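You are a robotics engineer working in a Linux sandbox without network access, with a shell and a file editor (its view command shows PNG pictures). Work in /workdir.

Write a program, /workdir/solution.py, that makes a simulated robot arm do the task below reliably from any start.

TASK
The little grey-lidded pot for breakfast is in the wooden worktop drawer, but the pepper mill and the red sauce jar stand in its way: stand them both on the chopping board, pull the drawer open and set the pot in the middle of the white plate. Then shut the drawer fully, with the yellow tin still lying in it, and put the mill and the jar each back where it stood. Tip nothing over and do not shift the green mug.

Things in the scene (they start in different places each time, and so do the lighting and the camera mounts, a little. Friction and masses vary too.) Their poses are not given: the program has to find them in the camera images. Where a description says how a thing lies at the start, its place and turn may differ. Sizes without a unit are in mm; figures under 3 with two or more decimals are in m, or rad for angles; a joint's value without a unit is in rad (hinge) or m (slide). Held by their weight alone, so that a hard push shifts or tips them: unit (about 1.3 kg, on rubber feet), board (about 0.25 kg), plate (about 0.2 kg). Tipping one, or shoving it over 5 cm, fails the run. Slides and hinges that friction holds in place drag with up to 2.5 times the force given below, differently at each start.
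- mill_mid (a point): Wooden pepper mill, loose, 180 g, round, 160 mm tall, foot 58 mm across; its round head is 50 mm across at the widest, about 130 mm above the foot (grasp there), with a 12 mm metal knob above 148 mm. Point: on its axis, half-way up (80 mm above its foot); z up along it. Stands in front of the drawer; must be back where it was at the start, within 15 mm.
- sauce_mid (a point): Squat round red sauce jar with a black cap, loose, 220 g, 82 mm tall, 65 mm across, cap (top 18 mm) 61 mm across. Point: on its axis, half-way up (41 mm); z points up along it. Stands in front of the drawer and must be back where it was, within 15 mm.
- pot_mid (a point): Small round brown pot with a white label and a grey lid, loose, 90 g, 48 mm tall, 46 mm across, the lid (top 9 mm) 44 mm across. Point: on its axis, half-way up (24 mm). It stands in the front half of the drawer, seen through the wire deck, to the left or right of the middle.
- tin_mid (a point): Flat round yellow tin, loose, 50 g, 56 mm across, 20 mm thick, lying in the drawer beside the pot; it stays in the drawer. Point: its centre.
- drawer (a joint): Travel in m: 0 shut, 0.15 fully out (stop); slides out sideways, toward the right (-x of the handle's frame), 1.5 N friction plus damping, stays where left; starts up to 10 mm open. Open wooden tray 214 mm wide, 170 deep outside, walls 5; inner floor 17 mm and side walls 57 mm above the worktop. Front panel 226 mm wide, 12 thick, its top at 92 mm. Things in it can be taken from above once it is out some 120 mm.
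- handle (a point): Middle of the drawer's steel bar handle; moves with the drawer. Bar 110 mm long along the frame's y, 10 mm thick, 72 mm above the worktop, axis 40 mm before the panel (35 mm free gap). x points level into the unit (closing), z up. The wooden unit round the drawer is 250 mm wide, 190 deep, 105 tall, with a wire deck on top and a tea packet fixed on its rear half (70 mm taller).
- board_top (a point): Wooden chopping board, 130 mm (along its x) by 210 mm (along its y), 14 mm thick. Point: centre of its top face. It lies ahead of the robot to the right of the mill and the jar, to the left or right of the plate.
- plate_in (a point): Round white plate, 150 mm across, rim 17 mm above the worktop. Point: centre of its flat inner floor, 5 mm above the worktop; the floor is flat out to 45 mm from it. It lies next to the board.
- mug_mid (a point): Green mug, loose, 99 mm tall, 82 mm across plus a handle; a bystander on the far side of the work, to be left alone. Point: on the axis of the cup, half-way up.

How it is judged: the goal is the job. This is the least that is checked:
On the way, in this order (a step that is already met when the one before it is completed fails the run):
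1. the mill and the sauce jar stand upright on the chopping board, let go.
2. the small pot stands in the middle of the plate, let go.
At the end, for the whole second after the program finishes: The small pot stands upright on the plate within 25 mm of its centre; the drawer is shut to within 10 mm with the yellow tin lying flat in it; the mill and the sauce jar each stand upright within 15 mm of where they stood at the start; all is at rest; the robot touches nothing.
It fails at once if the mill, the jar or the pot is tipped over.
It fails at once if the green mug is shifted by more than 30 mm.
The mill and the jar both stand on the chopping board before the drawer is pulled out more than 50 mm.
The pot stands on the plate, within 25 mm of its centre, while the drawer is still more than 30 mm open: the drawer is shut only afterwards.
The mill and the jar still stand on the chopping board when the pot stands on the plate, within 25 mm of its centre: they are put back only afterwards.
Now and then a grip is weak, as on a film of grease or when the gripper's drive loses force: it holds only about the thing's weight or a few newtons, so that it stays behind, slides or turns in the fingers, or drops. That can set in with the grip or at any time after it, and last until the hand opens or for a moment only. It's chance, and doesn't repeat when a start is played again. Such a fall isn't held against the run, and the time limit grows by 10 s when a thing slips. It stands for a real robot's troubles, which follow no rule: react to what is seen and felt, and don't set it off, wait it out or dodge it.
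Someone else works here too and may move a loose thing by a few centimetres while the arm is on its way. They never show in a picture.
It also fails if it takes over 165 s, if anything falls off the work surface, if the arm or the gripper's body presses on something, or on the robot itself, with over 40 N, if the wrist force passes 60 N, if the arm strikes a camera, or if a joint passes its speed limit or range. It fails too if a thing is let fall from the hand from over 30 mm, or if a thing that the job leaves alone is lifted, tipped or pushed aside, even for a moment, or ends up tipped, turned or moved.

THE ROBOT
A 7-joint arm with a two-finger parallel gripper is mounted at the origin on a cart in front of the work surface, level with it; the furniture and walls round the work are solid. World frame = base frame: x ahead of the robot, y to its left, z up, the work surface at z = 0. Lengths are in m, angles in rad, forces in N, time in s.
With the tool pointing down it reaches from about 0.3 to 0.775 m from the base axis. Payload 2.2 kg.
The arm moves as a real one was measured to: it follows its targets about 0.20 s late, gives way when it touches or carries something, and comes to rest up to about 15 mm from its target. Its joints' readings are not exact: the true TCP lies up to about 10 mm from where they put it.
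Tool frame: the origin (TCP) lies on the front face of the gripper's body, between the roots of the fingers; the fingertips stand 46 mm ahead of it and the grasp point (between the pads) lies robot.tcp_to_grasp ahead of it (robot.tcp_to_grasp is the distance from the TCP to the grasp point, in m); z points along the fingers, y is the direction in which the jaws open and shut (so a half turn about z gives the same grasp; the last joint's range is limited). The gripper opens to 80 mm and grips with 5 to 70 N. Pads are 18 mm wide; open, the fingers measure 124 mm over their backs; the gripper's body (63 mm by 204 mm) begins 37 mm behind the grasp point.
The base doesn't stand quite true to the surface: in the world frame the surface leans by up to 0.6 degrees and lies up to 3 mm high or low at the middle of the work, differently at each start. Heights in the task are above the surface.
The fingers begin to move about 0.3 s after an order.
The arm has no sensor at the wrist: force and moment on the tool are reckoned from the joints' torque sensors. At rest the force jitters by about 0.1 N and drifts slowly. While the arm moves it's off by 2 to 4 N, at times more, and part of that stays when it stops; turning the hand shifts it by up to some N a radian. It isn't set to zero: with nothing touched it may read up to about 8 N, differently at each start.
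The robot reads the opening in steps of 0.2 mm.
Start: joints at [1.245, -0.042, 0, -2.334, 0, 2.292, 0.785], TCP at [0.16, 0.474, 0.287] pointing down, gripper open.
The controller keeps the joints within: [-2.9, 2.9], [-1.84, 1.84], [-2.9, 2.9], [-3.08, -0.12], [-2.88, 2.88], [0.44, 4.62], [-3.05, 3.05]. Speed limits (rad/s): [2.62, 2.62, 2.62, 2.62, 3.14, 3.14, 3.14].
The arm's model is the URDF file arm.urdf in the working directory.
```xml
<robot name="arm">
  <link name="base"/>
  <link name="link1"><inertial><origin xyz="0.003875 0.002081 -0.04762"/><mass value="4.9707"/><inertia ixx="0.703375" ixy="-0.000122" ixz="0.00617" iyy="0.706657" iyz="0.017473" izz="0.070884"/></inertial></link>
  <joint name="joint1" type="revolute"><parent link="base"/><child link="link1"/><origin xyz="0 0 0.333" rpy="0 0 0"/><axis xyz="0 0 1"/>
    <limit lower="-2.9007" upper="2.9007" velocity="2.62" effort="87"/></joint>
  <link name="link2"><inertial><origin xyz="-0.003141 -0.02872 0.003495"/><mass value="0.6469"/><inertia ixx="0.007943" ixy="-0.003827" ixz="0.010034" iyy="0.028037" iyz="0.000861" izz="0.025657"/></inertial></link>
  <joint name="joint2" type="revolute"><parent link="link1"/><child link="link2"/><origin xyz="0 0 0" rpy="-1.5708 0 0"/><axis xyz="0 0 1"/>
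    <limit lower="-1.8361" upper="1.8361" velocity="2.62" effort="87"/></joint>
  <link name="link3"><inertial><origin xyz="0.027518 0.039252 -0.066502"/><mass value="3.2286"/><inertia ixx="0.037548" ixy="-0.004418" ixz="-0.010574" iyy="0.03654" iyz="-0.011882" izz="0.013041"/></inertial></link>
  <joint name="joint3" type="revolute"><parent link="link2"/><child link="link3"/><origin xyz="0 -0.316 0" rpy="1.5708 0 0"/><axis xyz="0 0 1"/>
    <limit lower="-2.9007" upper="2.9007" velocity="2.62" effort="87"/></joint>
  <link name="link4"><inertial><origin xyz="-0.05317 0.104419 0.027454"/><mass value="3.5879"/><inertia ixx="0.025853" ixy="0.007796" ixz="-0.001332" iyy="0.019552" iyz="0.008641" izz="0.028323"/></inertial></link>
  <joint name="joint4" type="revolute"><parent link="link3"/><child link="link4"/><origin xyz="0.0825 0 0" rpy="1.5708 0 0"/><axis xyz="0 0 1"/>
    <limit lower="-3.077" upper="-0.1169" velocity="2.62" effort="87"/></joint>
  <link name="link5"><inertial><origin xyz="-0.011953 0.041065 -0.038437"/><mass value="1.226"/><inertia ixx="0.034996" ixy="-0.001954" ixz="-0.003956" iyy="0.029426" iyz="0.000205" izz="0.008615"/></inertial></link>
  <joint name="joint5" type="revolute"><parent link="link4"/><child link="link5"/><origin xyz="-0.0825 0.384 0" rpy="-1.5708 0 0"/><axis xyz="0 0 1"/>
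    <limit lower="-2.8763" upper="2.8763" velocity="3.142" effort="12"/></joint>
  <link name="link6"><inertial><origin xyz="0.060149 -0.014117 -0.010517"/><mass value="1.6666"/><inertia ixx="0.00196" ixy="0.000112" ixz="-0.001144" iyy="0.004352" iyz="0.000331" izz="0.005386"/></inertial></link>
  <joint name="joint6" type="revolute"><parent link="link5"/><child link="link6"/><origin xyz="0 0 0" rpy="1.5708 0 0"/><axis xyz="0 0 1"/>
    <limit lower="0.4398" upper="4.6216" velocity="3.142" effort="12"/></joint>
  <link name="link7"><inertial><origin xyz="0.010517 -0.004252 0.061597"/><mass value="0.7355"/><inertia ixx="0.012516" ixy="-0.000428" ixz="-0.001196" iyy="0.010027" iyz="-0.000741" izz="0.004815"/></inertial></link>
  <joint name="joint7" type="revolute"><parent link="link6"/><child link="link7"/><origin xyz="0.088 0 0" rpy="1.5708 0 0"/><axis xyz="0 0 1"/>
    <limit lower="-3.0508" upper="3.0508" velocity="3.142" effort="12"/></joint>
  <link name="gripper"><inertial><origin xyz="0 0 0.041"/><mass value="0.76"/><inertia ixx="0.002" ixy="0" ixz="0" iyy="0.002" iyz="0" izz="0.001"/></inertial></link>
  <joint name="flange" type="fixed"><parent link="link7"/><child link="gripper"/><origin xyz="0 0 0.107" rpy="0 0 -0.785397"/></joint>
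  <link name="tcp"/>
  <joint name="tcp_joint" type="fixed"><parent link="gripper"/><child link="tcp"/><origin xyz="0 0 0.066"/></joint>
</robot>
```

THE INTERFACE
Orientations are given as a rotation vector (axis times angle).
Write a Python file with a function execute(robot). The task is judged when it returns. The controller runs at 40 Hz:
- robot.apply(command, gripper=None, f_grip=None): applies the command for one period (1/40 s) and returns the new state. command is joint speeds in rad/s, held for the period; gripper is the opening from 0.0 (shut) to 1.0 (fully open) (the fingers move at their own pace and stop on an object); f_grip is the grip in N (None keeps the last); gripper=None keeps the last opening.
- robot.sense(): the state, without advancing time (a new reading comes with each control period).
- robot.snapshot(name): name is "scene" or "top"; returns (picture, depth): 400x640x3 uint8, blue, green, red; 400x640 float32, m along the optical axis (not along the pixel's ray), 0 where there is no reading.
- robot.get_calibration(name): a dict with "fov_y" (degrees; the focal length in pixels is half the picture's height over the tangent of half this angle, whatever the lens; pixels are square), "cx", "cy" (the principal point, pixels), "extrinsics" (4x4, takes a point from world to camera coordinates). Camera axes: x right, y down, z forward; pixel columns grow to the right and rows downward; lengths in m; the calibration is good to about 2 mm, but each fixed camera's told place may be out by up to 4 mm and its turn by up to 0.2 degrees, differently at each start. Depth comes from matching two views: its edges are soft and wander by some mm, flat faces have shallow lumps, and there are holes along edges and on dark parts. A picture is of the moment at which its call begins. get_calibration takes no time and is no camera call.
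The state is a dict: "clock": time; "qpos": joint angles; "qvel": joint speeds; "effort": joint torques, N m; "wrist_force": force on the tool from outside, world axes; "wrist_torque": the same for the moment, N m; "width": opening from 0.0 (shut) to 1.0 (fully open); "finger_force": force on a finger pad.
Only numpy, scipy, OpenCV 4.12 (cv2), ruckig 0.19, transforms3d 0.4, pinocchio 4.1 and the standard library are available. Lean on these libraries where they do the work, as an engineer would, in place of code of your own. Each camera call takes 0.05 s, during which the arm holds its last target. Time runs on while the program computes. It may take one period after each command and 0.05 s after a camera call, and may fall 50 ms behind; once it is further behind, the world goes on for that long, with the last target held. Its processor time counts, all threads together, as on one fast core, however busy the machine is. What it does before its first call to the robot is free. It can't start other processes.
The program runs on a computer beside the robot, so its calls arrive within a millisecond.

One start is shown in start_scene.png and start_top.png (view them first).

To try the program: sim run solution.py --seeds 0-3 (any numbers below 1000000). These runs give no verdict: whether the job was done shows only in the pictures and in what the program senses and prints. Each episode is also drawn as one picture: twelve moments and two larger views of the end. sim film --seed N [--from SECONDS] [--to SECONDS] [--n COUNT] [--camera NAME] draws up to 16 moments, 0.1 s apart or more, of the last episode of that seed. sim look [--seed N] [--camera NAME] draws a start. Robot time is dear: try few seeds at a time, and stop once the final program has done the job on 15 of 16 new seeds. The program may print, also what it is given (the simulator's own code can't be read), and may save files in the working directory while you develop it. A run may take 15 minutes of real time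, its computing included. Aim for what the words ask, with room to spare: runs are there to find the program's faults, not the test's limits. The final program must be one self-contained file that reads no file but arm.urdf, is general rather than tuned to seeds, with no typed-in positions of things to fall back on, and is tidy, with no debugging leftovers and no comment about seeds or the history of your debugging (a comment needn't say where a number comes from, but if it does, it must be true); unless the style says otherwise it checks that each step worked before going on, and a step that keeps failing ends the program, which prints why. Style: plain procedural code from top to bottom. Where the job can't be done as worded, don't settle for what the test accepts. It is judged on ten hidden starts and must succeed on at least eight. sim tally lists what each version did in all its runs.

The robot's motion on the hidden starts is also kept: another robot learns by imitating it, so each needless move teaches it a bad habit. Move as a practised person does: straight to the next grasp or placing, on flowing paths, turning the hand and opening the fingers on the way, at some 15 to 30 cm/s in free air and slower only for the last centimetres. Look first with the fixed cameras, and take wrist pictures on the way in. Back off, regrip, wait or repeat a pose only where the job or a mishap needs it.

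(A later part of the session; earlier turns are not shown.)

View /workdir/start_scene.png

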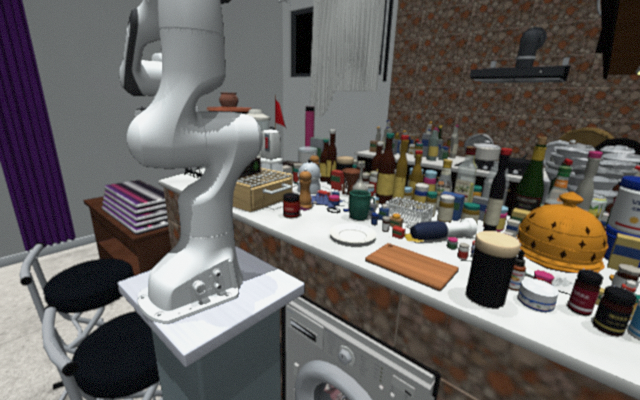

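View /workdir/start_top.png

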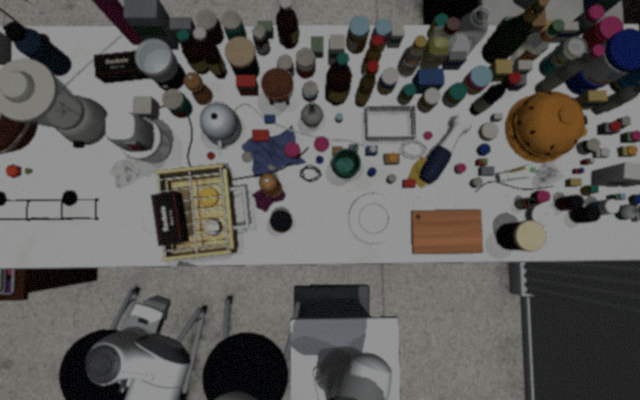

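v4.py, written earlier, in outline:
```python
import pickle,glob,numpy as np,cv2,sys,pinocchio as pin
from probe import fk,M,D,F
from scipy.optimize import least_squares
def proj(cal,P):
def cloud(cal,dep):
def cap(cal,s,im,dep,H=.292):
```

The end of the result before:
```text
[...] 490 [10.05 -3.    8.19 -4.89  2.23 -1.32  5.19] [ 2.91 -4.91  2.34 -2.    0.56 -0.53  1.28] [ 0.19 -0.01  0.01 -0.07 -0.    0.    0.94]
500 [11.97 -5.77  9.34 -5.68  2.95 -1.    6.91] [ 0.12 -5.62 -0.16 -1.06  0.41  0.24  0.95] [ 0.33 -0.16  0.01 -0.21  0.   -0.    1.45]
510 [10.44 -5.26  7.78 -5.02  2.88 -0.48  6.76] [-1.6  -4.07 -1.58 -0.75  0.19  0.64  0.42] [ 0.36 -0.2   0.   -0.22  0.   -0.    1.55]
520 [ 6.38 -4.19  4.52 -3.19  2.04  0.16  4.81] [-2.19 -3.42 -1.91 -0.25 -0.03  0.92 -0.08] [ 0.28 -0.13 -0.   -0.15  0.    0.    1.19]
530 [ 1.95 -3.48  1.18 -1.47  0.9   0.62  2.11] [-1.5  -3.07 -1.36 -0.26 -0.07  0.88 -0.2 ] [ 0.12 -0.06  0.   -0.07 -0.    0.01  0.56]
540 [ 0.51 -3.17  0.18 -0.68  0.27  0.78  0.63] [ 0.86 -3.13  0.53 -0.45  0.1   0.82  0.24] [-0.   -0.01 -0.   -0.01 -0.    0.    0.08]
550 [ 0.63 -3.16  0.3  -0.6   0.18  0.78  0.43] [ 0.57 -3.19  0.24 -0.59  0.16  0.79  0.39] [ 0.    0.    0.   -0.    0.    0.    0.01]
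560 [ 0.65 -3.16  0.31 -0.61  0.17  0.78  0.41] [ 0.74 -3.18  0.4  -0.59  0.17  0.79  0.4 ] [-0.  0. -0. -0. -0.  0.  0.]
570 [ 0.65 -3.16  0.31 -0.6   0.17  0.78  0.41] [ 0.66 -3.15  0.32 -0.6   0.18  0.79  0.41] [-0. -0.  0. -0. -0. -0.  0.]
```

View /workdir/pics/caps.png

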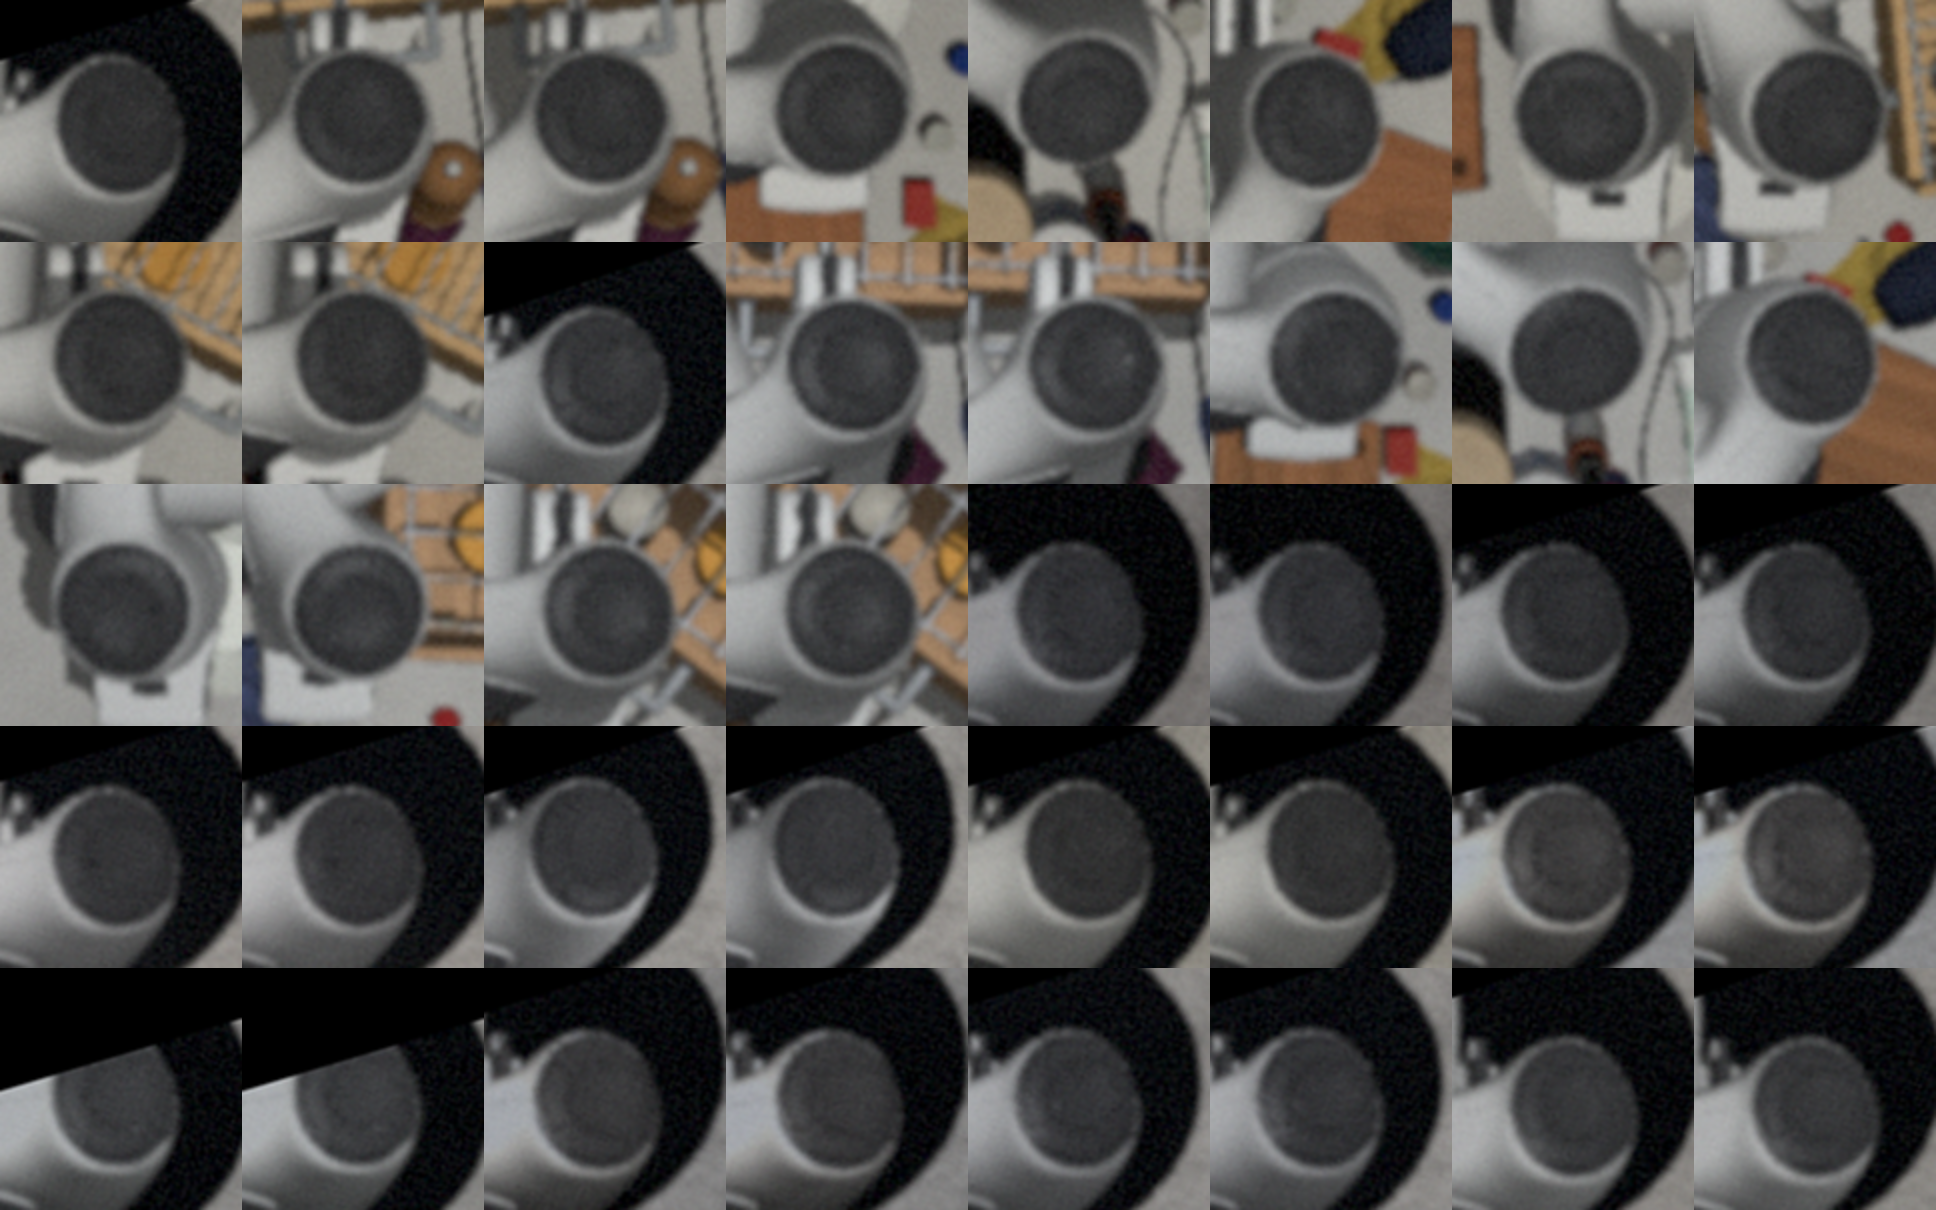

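```bash
cd /workdir; cat > v5.py <<'E'
import pickle,glob,numpy as np,cv2,os
from v4 import proj,cloud
ims=[];i2=[]
for f in sorted(glob.glob('data/cap_*.pkl')):
    d=pickle.load(open(f,'rb'))
    cal=d['top_cal'];im=np.mean([x[0] for x in d['top'][:2]],0).astype('f4')
    X,Y=np.meshgrid(np.arange(.61,.31,-.0006),np.arange(.49,.10,-.0006),indexing='ij')
    uv=proj(cal,np.dstack([X,Y,X*0+.065])).astype('f4')
    o=cv2.remap(im,uv,None,cv2.INTER_CUBIC);o=o*200/np.percentile(o,90)
    ims.append(np.clip(o,0,255).astype('u1'))
    i2.append(cv2.applyColorMap(np.clip(((o[...,2]-o[...,0])/(o.sum(2)+30)+.1)*500,0,255).astype('u1'),cv2.COLORMAP_TURBO))
cv2.imwrite('pics/all.png',np.vstack([np.hstack(ims[i:i+3]) for i in range(0,12,3)]))
cv2.imwrite('pics/all2.png',np.vstack([np.hstack(i2[i:i+3]) for i in range(0,12,3)]))
E
python3 v5.py
```

View /workdir/pics/all.png

View /workdir/pics/all2.png

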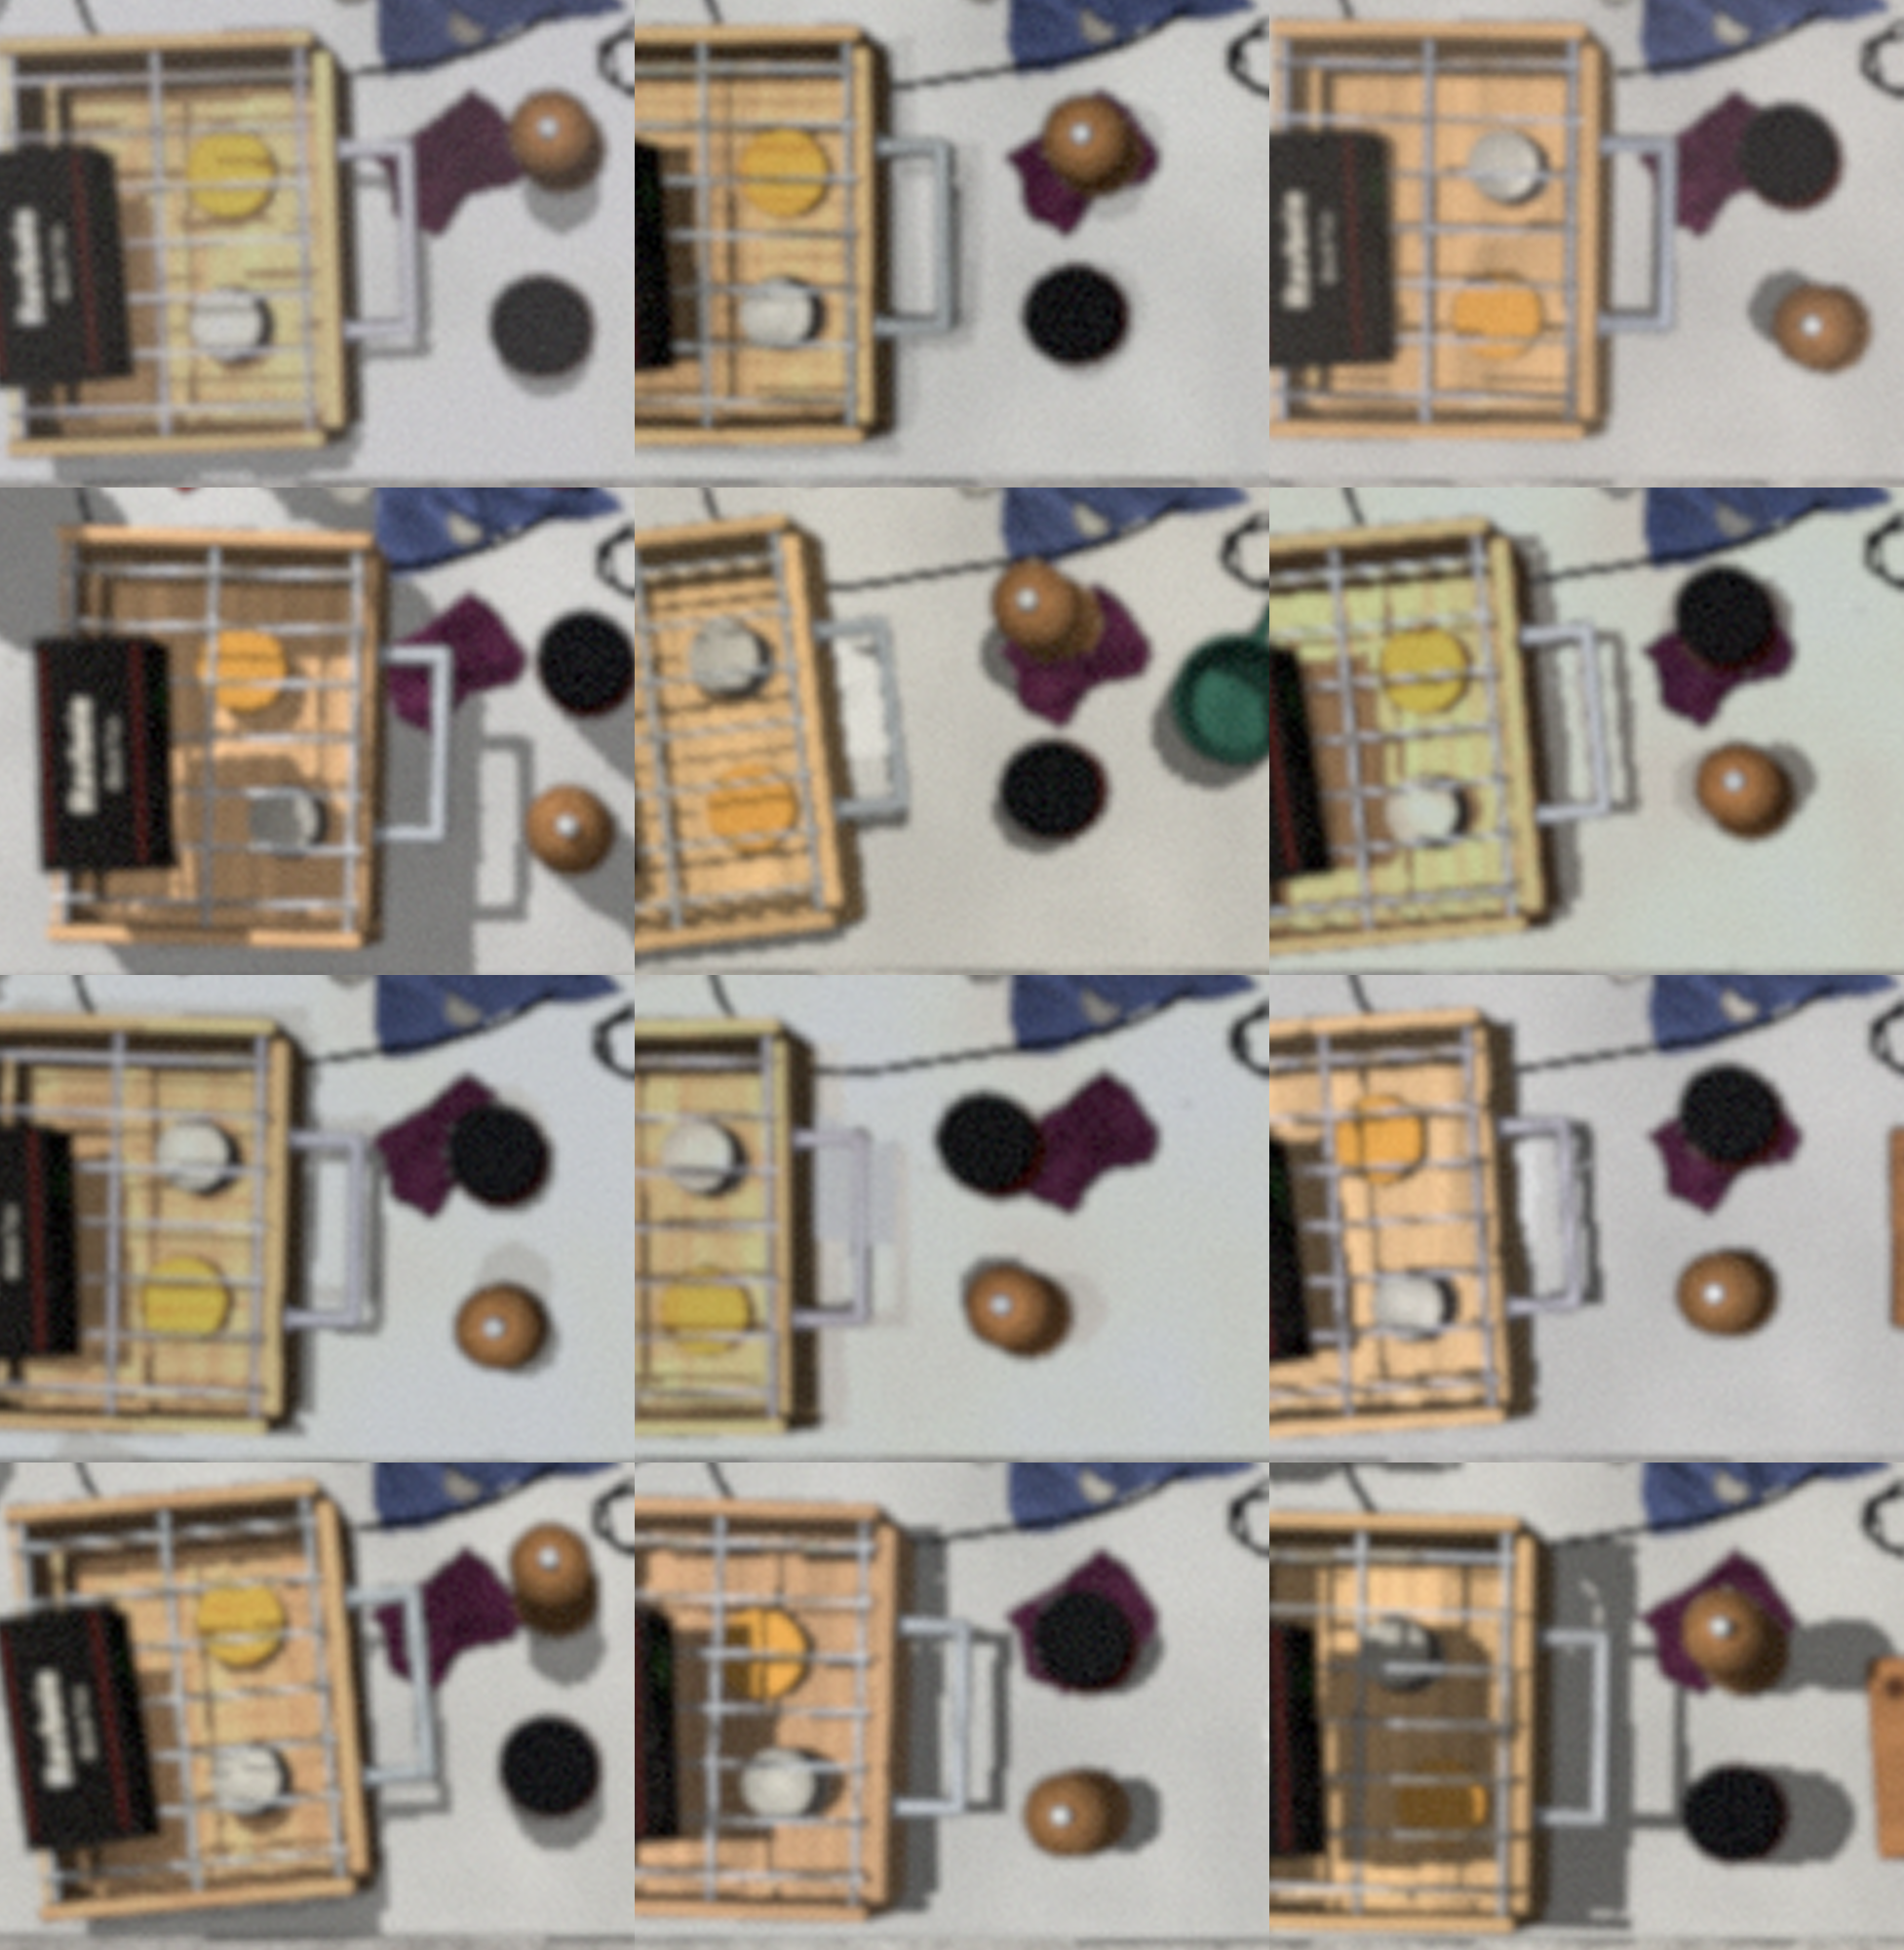

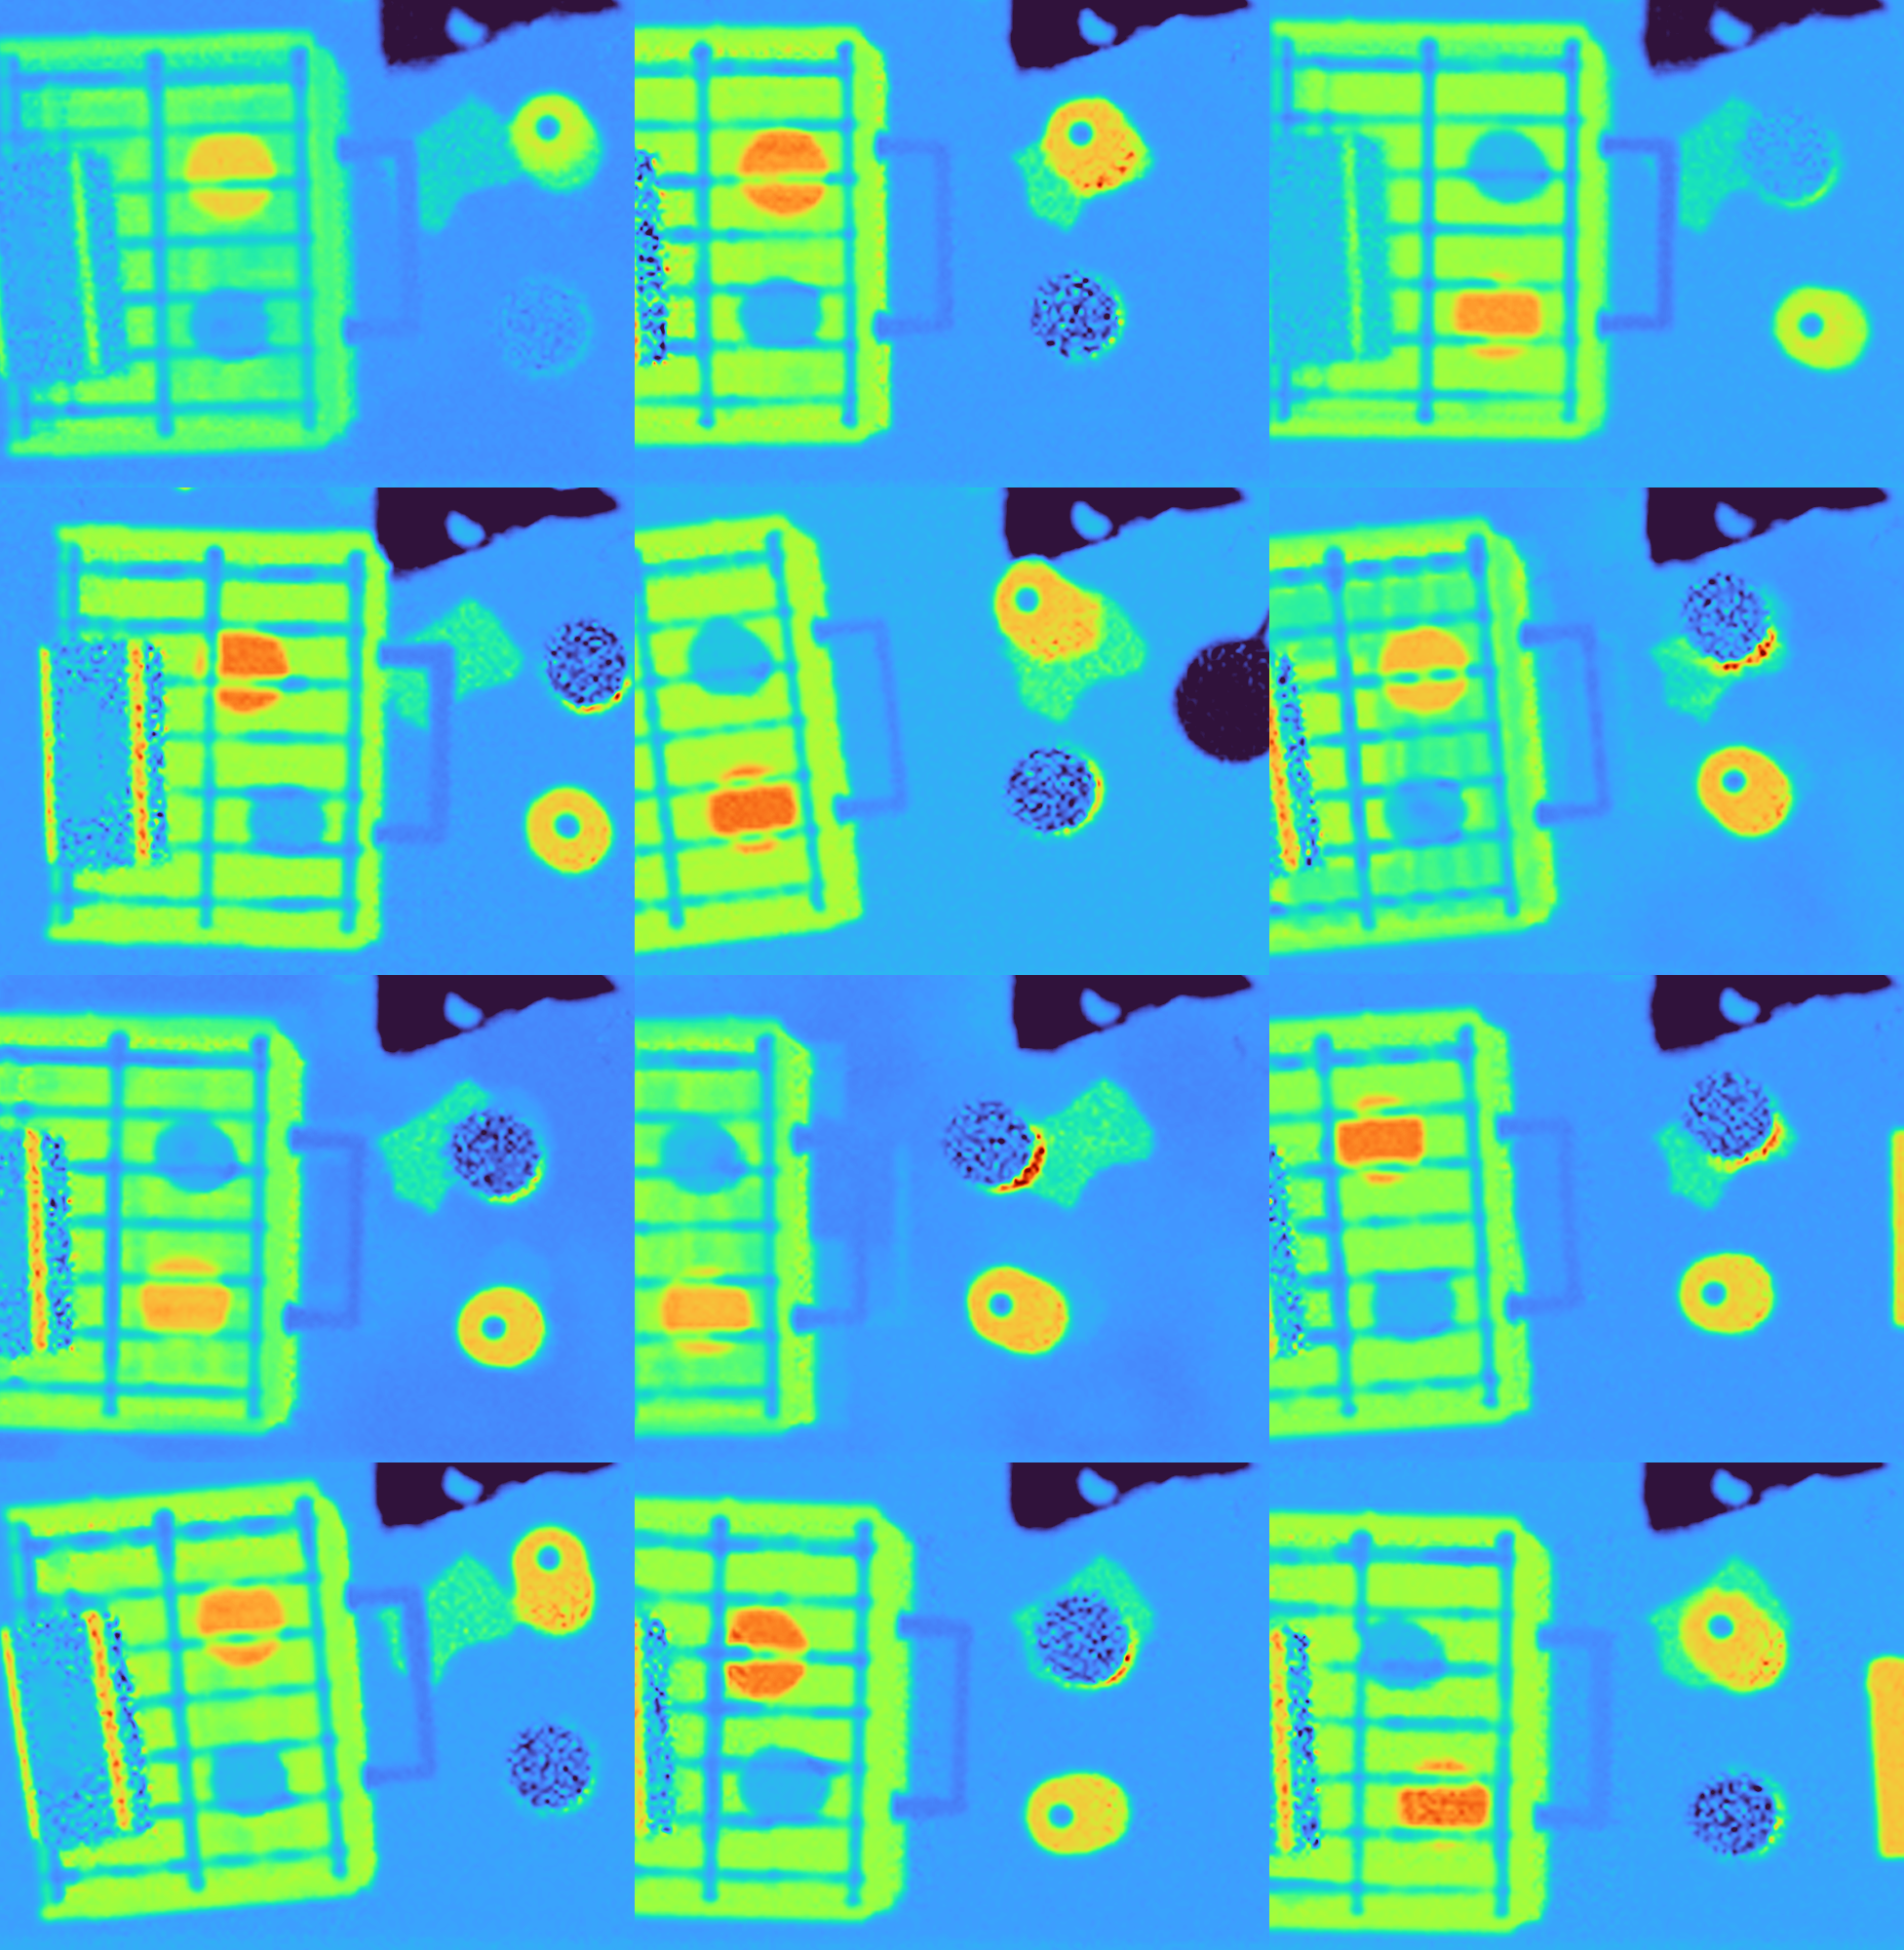

